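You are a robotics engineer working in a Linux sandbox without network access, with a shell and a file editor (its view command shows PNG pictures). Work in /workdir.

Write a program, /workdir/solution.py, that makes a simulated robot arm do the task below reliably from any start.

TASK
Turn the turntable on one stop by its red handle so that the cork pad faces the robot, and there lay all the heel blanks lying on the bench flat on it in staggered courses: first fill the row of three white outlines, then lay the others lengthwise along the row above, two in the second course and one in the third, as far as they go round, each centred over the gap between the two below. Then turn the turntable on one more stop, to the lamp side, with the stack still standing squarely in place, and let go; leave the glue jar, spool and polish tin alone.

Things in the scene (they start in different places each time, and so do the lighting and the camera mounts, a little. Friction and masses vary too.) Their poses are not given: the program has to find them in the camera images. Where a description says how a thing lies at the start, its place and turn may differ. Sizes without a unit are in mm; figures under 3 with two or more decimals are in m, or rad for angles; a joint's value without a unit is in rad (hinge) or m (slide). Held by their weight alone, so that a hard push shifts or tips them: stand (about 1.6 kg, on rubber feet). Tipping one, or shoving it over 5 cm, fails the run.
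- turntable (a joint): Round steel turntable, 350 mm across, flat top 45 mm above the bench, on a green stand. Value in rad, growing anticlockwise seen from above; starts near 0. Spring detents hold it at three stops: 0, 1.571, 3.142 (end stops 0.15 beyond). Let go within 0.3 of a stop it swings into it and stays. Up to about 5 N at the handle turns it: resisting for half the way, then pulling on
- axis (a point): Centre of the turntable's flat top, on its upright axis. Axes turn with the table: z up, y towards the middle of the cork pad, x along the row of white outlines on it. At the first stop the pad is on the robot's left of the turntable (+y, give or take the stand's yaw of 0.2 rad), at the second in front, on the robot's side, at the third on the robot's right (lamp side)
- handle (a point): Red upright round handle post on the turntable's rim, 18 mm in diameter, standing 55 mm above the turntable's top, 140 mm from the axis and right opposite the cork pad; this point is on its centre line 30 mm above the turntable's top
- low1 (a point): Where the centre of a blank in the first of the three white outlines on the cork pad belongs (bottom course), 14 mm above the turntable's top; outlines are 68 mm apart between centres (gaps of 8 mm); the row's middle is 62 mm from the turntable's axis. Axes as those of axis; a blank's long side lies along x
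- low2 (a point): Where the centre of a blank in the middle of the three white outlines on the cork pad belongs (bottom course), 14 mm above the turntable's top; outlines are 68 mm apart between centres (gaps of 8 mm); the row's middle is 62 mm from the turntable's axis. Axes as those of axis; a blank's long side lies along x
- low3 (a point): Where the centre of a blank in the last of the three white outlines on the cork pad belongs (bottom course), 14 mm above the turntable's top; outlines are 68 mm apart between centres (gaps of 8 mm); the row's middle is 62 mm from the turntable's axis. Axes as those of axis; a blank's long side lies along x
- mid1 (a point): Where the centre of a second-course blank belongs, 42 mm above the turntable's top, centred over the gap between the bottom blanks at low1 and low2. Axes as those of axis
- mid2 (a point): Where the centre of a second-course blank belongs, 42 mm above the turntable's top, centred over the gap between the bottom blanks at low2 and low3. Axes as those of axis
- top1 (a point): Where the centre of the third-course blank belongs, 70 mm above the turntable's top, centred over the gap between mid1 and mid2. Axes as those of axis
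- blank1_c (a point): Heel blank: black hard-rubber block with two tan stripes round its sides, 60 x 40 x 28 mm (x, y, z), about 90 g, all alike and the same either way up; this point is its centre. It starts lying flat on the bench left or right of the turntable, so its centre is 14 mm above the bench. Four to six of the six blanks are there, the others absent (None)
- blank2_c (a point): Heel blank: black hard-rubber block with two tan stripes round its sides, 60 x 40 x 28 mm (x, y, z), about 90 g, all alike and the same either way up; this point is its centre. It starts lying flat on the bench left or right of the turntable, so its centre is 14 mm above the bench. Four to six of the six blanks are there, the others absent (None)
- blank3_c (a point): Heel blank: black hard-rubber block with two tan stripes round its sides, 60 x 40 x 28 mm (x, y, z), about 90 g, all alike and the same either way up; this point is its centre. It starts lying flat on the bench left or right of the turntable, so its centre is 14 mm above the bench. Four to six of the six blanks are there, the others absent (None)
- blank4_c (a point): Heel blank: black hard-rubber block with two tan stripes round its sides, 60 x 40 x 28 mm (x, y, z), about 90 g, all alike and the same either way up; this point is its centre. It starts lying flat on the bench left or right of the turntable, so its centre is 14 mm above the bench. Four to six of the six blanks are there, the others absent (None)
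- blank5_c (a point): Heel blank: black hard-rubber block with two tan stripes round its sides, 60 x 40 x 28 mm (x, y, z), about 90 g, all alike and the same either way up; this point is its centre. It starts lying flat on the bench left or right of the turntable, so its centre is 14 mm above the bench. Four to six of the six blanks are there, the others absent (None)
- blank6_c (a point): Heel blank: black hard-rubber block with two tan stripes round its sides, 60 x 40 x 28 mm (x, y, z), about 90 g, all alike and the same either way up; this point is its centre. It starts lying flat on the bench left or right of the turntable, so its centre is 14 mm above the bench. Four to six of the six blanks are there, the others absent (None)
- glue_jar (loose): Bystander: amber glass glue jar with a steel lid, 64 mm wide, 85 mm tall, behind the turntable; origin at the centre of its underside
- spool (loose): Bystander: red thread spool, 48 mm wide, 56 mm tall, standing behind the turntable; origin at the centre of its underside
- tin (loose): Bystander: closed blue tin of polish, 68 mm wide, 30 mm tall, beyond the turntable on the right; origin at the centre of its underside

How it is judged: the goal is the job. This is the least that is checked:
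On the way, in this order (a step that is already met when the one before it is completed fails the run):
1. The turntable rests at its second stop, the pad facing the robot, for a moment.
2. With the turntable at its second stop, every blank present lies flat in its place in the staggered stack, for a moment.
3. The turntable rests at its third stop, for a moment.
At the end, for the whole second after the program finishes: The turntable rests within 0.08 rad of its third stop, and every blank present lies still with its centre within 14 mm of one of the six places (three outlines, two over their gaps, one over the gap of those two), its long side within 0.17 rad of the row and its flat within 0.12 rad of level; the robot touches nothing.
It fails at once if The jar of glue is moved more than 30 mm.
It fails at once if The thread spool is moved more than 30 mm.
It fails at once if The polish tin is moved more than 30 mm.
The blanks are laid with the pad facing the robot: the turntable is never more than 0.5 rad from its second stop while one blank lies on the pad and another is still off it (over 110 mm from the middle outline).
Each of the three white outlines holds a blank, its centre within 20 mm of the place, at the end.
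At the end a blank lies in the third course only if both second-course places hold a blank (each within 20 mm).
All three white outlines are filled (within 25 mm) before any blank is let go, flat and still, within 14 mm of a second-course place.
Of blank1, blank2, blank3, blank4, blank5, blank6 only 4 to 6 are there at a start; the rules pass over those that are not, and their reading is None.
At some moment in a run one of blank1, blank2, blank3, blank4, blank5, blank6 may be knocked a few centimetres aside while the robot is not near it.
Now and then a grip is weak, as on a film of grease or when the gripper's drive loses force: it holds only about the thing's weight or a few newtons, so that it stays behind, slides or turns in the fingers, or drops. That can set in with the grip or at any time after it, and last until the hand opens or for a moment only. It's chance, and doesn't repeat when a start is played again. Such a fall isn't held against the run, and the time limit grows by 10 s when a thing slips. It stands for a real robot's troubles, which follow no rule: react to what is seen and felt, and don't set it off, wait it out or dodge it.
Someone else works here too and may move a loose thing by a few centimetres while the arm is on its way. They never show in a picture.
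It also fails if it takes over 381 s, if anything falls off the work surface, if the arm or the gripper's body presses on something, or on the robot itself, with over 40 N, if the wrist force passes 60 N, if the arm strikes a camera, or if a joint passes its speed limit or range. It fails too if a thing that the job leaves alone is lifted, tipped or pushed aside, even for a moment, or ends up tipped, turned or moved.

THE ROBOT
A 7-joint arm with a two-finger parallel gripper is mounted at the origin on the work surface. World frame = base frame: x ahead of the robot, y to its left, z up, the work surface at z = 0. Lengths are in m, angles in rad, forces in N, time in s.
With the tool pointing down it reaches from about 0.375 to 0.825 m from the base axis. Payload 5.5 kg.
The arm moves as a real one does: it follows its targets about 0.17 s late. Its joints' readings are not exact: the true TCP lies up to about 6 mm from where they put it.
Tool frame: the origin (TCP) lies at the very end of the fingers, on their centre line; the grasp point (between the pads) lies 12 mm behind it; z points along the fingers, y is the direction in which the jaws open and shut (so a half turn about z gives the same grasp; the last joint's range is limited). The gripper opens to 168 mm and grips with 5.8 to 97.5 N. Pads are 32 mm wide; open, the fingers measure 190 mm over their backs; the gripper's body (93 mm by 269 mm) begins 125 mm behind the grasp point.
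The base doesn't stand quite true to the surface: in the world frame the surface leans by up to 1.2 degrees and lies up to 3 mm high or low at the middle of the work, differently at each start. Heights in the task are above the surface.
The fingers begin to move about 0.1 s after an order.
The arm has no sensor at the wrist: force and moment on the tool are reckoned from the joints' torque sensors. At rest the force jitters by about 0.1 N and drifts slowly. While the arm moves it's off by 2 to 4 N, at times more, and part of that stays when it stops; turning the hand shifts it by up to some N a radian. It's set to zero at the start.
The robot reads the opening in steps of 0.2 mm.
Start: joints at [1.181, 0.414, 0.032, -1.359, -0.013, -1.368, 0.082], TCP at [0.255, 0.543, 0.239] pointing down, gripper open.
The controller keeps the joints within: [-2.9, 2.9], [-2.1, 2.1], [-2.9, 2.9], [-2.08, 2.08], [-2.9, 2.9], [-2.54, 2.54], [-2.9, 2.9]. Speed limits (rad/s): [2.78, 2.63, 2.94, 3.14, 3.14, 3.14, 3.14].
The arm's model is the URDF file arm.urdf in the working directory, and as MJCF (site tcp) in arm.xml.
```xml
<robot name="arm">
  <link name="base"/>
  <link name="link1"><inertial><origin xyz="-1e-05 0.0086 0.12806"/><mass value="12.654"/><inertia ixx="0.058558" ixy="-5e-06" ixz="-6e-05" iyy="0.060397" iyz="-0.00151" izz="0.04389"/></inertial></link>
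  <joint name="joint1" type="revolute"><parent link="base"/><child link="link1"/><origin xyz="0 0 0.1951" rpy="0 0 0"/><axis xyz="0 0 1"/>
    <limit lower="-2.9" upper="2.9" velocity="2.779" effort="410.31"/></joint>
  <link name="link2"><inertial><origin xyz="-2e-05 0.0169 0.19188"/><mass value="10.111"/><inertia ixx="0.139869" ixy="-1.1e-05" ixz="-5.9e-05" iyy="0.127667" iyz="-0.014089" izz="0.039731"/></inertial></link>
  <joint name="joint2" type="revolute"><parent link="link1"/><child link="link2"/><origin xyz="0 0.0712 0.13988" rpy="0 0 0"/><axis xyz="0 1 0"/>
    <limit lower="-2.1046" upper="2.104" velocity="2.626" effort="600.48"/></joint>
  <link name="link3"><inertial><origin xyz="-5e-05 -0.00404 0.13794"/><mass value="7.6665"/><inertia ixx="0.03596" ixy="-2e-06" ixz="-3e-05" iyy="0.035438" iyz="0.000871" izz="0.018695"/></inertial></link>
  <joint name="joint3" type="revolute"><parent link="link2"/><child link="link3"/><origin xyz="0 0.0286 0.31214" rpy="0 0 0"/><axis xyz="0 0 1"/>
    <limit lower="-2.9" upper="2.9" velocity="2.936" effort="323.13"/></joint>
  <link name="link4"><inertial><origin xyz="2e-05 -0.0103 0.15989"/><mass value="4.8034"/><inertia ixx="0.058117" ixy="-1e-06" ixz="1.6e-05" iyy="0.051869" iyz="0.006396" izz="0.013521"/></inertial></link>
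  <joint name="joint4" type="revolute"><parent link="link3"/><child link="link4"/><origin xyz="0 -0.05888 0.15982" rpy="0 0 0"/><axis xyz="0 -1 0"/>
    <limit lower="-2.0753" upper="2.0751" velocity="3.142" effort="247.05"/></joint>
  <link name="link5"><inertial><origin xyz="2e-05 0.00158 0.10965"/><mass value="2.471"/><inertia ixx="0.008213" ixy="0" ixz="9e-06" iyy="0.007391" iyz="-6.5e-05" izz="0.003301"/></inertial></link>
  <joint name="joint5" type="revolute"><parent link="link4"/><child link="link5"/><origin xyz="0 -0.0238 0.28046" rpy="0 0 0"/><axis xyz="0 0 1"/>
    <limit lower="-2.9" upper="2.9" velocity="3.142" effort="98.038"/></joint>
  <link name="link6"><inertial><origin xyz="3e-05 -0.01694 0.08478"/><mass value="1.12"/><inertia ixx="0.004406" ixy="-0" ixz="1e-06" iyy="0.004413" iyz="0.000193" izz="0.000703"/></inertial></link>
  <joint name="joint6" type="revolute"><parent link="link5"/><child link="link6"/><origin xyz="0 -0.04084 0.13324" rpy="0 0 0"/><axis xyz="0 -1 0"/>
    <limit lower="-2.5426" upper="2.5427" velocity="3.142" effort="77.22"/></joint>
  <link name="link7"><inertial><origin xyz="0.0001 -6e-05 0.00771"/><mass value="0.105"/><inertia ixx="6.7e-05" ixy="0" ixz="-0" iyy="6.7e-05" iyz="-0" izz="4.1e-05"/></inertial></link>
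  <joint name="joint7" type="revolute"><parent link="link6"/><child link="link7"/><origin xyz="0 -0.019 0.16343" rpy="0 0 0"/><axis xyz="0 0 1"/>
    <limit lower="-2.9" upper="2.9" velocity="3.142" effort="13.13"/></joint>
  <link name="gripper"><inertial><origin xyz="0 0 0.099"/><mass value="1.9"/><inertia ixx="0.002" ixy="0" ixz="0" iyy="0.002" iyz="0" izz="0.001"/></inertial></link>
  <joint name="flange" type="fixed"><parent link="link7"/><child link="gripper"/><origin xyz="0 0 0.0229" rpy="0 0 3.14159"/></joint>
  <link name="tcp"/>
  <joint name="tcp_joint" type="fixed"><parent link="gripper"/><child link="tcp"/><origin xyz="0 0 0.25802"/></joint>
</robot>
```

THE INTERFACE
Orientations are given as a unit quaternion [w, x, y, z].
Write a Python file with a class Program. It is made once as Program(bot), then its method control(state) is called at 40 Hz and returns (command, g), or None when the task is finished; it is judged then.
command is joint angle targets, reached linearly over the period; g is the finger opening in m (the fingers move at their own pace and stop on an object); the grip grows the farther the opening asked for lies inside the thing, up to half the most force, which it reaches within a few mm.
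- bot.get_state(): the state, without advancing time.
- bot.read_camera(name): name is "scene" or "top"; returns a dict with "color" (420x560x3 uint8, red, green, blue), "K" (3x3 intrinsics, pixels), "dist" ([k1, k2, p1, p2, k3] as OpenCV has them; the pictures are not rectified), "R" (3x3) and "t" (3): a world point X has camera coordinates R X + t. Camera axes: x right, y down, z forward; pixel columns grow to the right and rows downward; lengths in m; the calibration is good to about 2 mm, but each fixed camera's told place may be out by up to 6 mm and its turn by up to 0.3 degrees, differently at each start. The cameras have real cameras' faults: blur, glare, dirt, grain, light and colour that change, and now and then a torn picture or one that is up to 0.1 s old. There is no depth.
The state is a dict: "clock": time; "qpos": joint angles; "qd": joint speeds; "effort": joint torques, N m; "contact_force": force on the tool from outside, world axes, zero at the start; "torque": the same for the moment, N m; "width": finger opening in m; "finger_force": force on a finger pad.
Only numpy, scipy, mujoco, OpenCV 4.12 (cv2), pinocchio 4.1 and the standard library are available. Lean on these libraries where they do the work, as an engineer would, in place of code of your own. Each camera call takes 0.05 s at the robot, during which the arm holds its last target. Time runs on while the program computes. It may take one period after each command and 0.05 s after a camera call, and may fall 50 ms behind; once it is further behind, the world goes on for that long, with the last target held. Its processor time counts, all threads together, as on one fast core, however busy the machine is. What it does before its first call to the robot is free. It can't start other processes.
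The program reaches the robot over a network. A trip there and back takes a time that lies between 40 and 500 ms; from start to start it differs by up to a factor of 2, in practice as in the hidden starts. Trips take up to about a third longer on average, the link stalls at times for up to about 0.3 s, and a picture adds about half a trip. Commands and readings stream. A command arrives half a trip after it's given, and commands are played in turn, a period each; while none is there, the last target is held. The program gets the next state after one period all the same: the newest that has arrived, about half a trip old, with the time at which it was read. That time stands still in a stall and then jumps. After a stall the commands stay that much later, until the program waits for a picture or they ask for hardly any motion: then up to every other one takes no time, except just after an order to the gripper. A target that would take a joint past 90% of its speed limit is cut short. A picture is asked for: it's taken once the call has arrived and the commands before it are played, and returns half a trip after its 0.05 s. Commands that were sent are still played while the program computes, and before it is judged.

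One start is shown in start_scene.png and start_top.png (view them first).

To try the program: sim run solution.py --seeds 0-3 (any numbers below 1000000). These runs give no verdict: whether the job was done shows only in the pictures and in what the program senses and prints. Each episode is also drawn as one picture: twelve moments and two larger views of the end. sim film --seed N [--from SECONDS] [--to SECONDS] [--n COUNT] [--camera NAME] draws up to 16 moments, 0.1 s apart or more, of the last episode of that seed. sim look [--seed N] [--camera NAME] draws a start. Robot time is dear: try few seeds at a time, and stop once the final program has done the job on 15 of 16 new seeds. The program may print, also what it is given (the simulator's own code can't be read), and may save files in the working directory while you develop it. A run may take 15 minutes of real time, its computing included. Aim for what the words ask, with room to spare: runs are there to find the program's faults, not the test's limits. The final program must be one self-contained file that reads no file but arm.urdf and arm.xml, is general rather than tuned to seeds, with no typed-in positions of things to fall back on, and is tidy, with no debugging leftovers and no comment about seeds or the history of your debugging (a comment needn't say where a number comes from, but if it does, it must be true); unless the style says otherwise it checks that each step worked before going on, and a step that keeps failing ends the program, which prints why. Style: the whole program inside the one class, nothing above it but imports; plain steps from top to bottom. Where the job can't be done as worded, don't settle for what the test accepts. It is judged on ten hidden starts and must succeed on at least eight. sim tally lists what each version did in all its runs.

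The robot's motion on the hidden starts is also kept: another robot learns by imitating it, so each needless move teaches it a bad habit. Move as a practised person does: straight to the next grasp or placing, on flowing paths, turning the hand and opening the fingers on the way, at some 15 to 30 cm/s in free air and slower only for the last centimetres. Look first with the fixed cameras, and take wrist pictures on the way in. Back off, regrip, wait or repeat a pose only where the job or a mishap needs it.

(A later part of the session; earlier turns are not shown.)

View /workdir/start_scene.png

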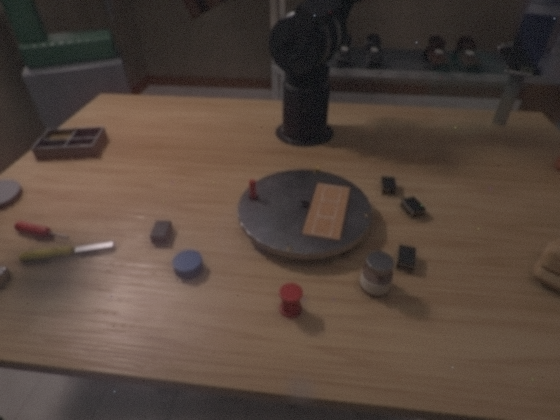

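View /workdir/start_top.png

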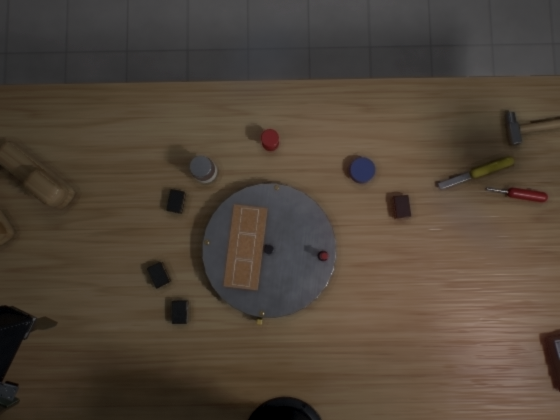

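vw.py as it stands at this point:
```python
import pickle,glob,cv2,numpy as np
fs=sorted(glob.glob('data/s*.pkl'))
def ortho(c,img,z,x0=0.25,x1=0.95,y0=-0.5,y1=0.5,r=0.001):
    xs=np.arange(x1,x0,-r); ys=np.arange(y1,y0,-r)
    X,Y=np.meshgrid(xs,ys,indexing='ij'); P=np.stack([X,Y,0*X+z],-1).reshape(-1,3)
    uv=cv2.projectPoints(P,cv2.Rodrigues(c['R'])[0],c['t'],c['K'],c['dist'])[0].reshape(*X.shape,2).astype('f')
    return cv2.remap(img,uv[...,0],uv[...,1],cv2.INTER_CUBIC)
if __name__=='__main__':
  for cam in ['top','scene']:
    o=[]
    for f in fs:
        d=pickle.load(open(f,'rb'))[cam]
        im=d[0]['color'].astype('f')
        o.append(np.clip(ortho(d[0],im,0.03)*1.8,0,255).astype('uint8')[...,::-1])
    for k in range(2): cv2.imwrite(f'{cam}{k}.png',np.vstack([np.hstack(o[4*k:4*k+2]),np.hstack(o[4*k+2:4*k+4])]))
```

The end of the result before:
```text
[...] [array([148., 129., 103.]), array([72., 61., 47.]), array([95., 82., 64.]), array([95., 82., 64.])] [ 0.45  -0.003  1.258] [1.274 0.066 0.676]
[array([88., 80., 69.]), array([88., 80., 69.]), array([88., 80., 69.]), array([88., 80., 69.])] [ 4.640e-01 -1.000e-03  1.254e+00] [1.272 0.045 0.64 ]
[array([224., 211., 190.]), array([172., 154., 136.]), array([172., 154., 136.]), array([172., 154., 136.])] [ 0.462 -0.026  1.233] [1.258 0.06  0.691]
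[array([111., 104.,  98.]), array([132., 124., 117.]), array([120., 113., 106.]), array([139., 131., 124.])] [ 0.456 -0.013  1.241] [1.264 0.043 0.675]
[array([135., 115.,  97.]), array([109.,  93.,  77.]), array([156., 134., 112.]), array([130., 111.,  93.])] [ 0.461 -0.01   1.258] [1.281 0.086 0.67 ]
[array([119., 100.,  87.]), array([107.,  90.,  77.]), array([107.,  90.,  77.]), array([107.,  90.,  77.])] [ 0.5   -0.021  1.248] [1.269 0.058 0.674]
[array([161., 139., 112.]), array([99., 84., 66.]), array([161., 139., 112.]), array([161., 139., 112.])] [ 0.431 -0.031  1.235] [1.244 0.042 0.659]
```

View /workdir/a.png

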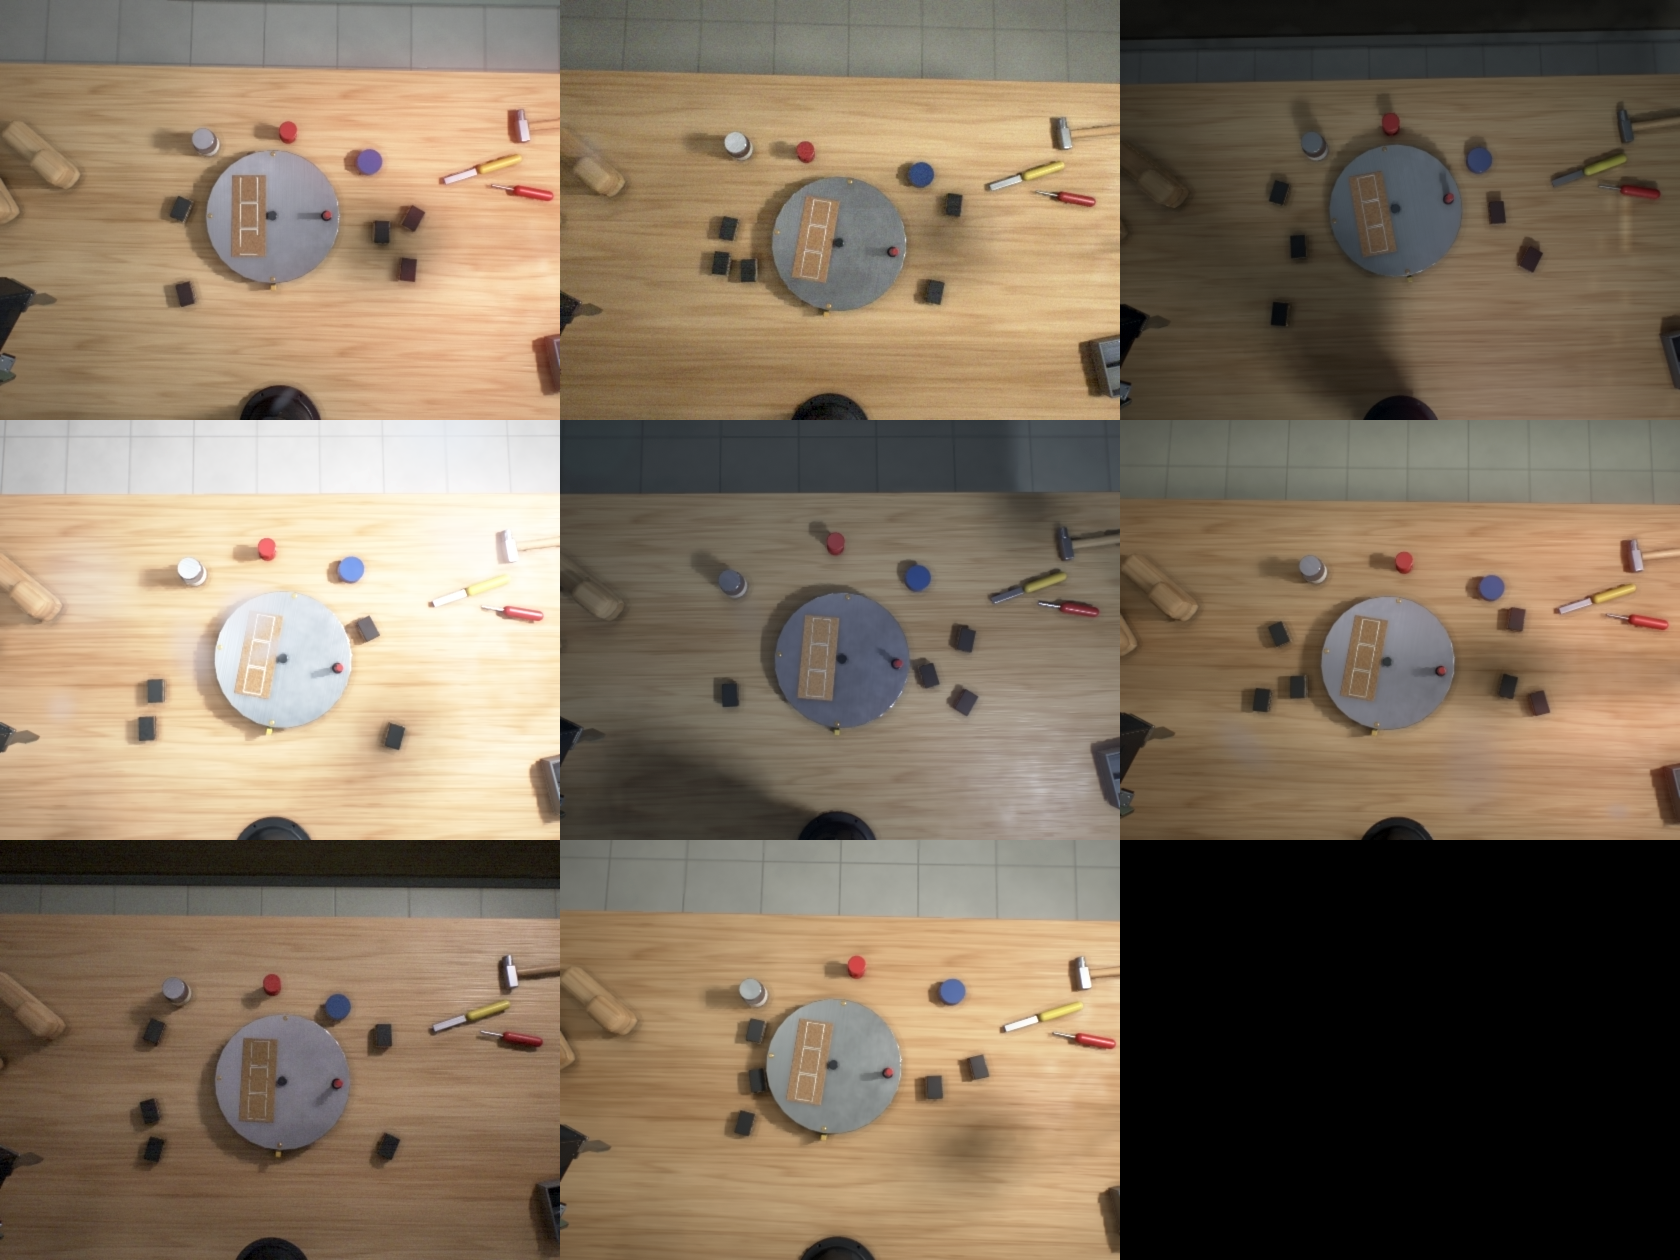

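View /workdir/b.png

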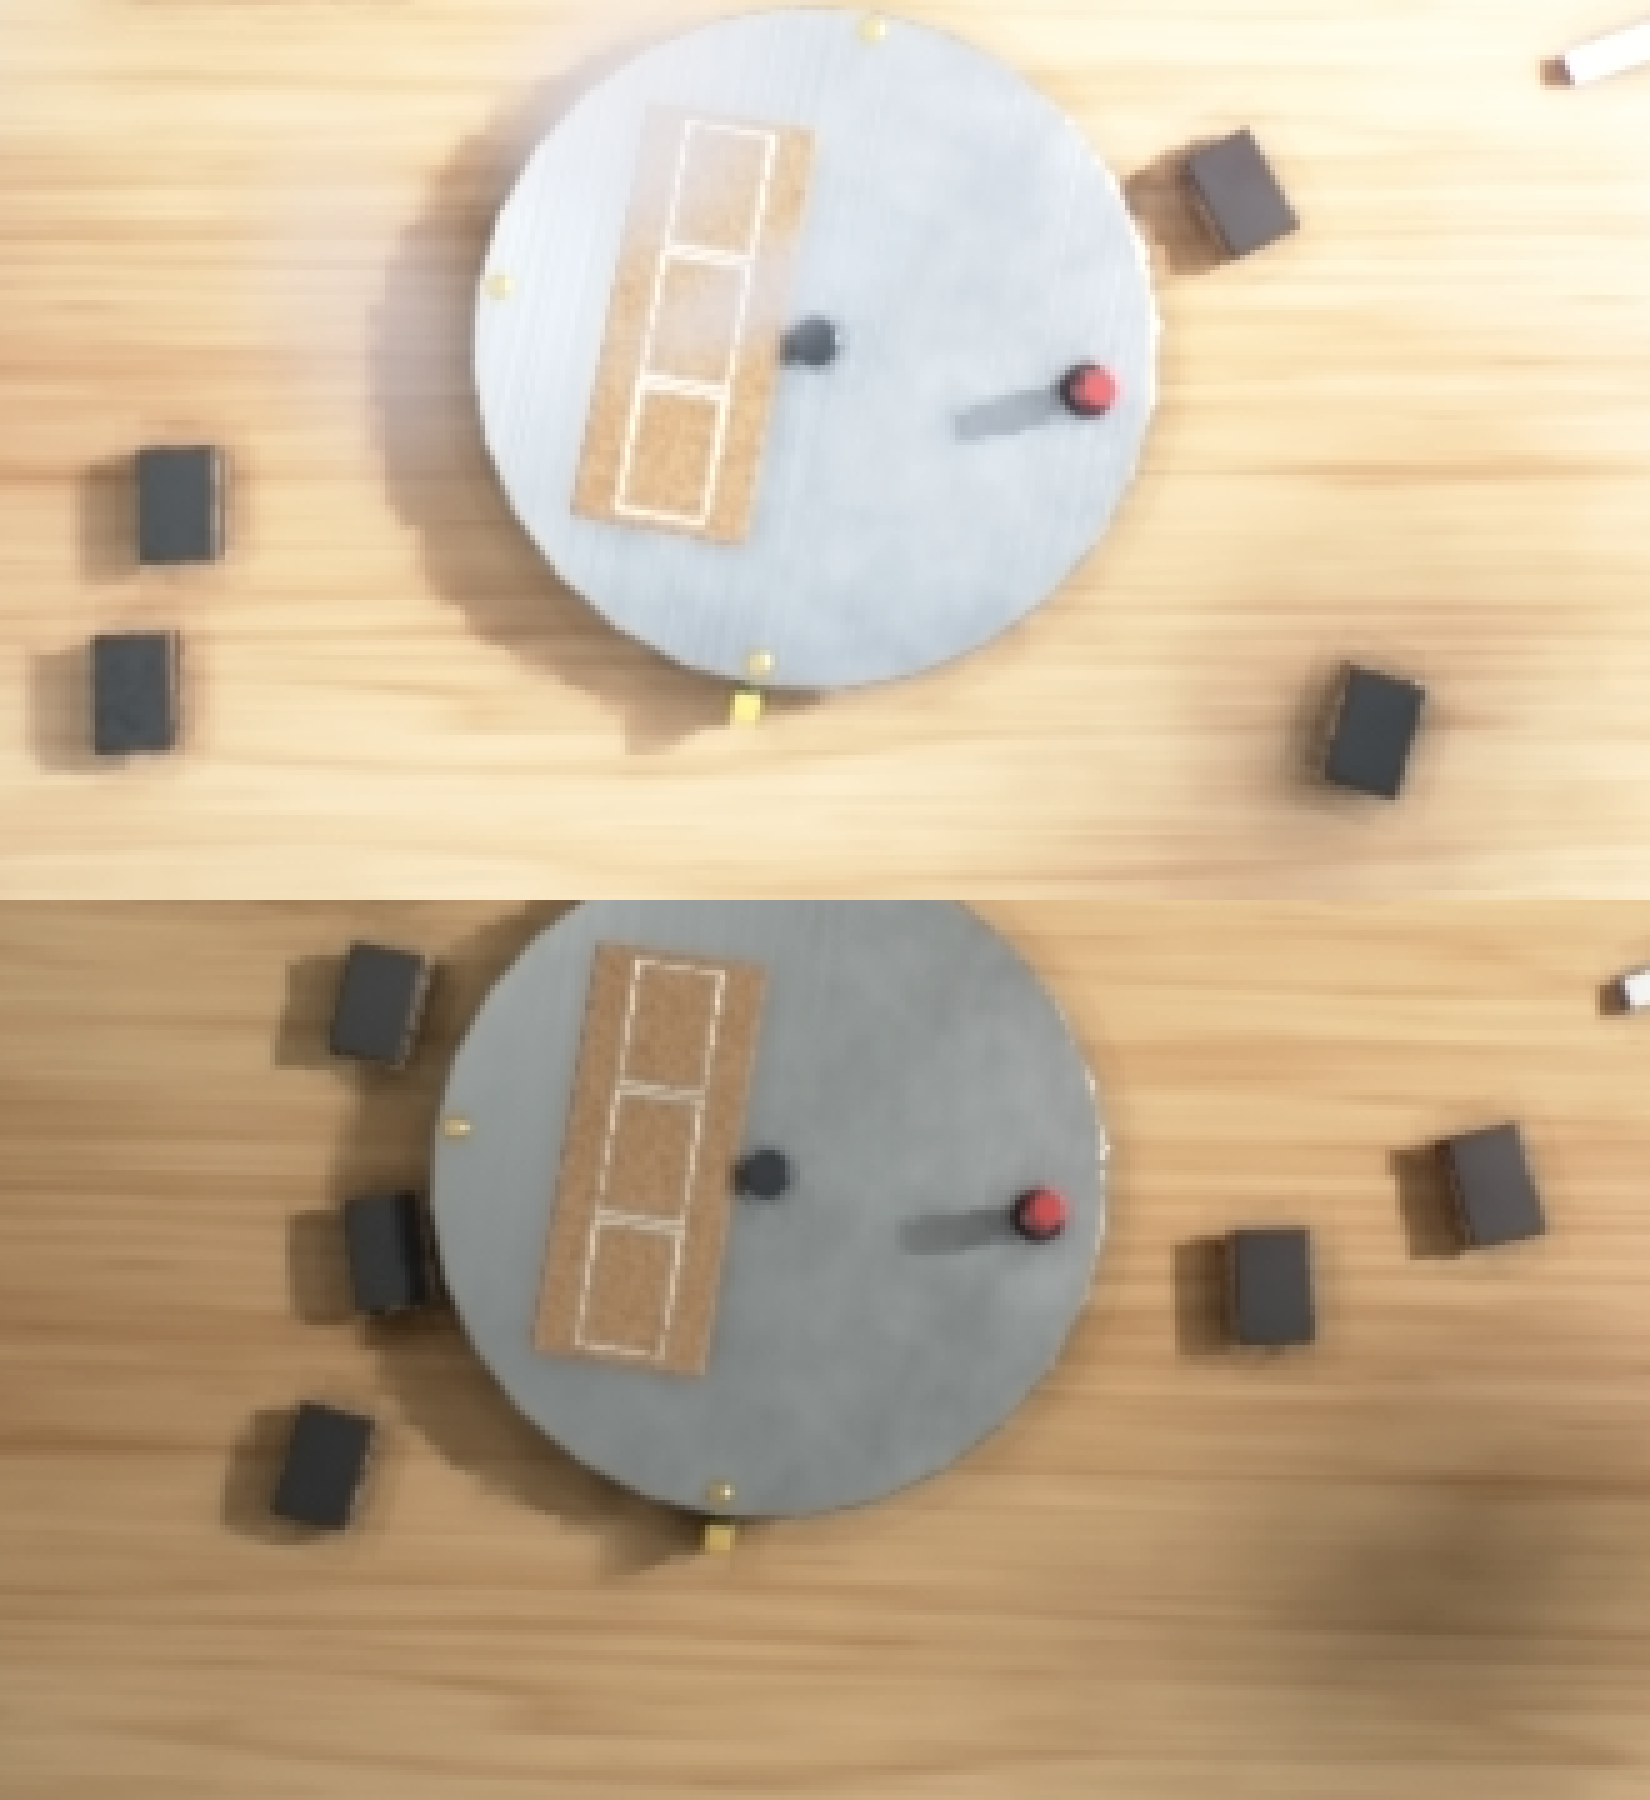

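```bash
cd /workdir; cat > p1.py <<'E'
import numpy as np, cv2, pickle, glob, time
from vw import ortho
fs=sorted(glob.glob('data/s*.pkl'))
def proj(c,P):
    X=P@c['R'].T+c['t']; u=X[...,:2]/X[...,2:]; r=(u*u).sum(-1,keepdims=True)
    u=u*(1+c['dist'][0]*r+c['dist'][1]*r*r)
    return (u*np.diag(c['K'])[:2]+c['K'][:2,2]).astype('f')
def samp(c,f,P):
    uv=proj(c,P); return cv2.remap(f,uv,None,cv2.INTER_LINEAR)
def place(poses,p):
    c,s=np.cos(poses[:,2:]),np.sin(poses[:,2:])
    return np.stack([poses[:,:1]+c*p[:,0]-s*p[:,1],poses[:,1:2]+s*p[:,0]+c*p[:,1],p[:,2]+0*c],-1)
def fit(c,f,p,n,pose,span,k=7,it=4,d=.002):
    g=np.stack(np.meshgrid(*[np.linspace(-1,1,k)]*3),-1).reshape(-1,3); span=np.array(span)
    for i in range(it):
        P=pose+g*span
        s=(samp(c,f,place(P,p-d*n))-samp(c,f,place(P,p+d*n))).mean(1)
        pose=P[s.argmax()]; span=span/2.5
    return pose,s.max()
def rect(a,b,z,cy=0,m=10):
    t=np.linspace(-.85,.85,m); o=np.ones(m)
    p=np.vstack([np.c_[t*a,o*b],np.c_[t*a,-o*b],np.c_[o*a,t*b],np.c_[-o*a,t*b]])+[0,cy]
    n=np.repeat([[0,1,0],[0,-1,0],[1,0,0],[-1,0,0]],m,0)
    return np.c_[p,np.full(4*m,z)],n
if __name__=='__main__':
  acc=[]
  for f in fs:
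    c=pickle.load(open(f,'rb'))['top'][2]
    L=np.log(c['color'].astype('f')+8); ch=cv2.GaussianBlur(L[...,2]-L[...,0],(0,0),.7)
    o=ortho(c,ch,.045,r=.005)
    yy,xx=np.mgrid[-40:41,-40:41]*.005; r=np.hypot(xx,yy)
    k=((r<.172)&(r>.15))*1.;k/=k.sum(); k2=((r>.178)&(r<.2))*1.; k-=k2/k2.sum()
    s=cv2.filter2D(o,-1,k); i,j=np.unravel_index(s.argmax(),s.shape)
    pose=np.array([.95-i*.005,.5-j*.005,0])
    a=np.linspace(0,2*np.pi,72,endpoint=False); n=np.c_[np.cos(a),np.sin(a),0*a]
    pose,sc=fit(c,ch,n*.175+[0,0,.045],n,pose,[.008,.008,0])
    p,n2=rect(.109,.045,.046,.062)
    pose2,sc2=fit(c,ch,p,-n2,pose,[.002,.002,.3],k=9,it=5)
    print(pose,sc,pose2,sc2)
    pose[2]=pose2[2]
    X,Y=np.meshgrid(np.arange(-.2,.2,.0005),np.arange(.2,-.2,-.0005))
    P=place(pose[None],np.c_[X.ravel(),Y.ravel(),0*X.ravel()+.045]).reshape(*X.shape,3)
    im=samp(c,c['color'].astype('f'),P); acc.append(im/im.mean()*130)
  m=np.mean(acc,0); cv2.imwrite('a.png',cv2.resize(m[...,::-1].clip(0,255).astype('uint8'),None,fx=1.5,fy=1.5))
  ch=np.log(m[...,2]/m[...,0]); 
  for nm,pr,x0,sg in(('x',ch[210:230].mean(0),-.2,1),('y',ch[:,195:205].mean(1),.2,-1),('rim',ch[440:442].mean(0),-.2,1)):
    g=np.abs(np.gradient(pr)); print(nm,[(round(x0+sg*i*.0005,4),round(g[i],3)) for i in range(1,799) if g[i]>g[i-1] and g[i]>g[i+1] and g[i]>.02])
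E
python p1.py
python -c "
import mujoco,numpy as np
m=mujoco.MjModel.from_xml_path('arm.xml');d=mujoco.MjData(m);d.qpos[:]=[1.181, 0.414, 0.032, -1.359, -0.013, -1.368, 0.082];mujoco.mj_forward(m,d);print(d.site_xpos,d.site_xmat.reshape(3,3).round(3),d.xpos.round(3))"
```

View /workdir/a.png

```text
[0.54882667 0.02918933 0.        ] 0.15663873 [0.54805547 0.02865253 0.01896   ] 0.15593441
[ 0.50132267 -0.01517067  0.        ] 0.18585302 [ 0.50088267 -0.01500027 -0.15816   ] 0.16152687
[0.58297333 0.008656   0.        ] 0.16424018 [0.58232533 0.007848   0.1668    ] 0.180154
[ 0.51322933 -0.02297333  0.        ] 0.14034508 [ 0.51402613 -0.02401813 -0.18288   ] 0.11175575
[ 0.498336   -0.01733333  0.        ] 0.13314696 [ 0.4982224  -0.01957333 -0.0978    ] 0.1658226
[0.50606667 0.038656   0.        ] 0.17851242 [ 0.50643147  0.038428   -0.16584   ] 0.1599118
[ 0.507504   -0.02393333  0.        ] 0.1793193 [ 0.5067712  -0.02394693 -0.04692   ] 0.16924961
[0.54453067 0.02436    0.        ] 0.18387 [ 0.54359947  0.0237848  -0.1248    ] 0.14790349
x [(-0.1495, np.float32(0.024)), (-0.1485, np.float32(0.024)), (-0.1085, np.float32(0.025)), (0.107, np.float32(0.024))]
y [(0.1445, np.float32(0.027)), (0.143, np.float32(0.027)), (0.1065, np.float32(0.027)), (0.0185, np.float32(0.021)), (0.0155, np.float32(0.023)), (-0.143, np.float32(0.02))]
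rim [(-0.1745, np.float32(0.025)), (-0.1715, np.float32(0.026)), (0.1715, np.float32(0.023)), (0.1725, np.float32(0.023))]
[[0.25526905 0.54338148 0.23864679]] [[ 0.426  0.905  0.   ]
 [ 0.905 -0.426  0.001]
 [ 0.001 -0.    -1.   ]] [[ 0.     0.     0.   ]
 [ 0.     0.     0.195]
 [-0.066  0.027  0.335]
 [-0.045  0.154  0.621]
 [ 0.035  0.193  0.766]
 [ 0.153  0.442  0.71 ]
 [ 0.237  0.55   0.683]
 [ 0.255  0.543  0.52 ]
 [ 0.255  0.543  0.497]]
```

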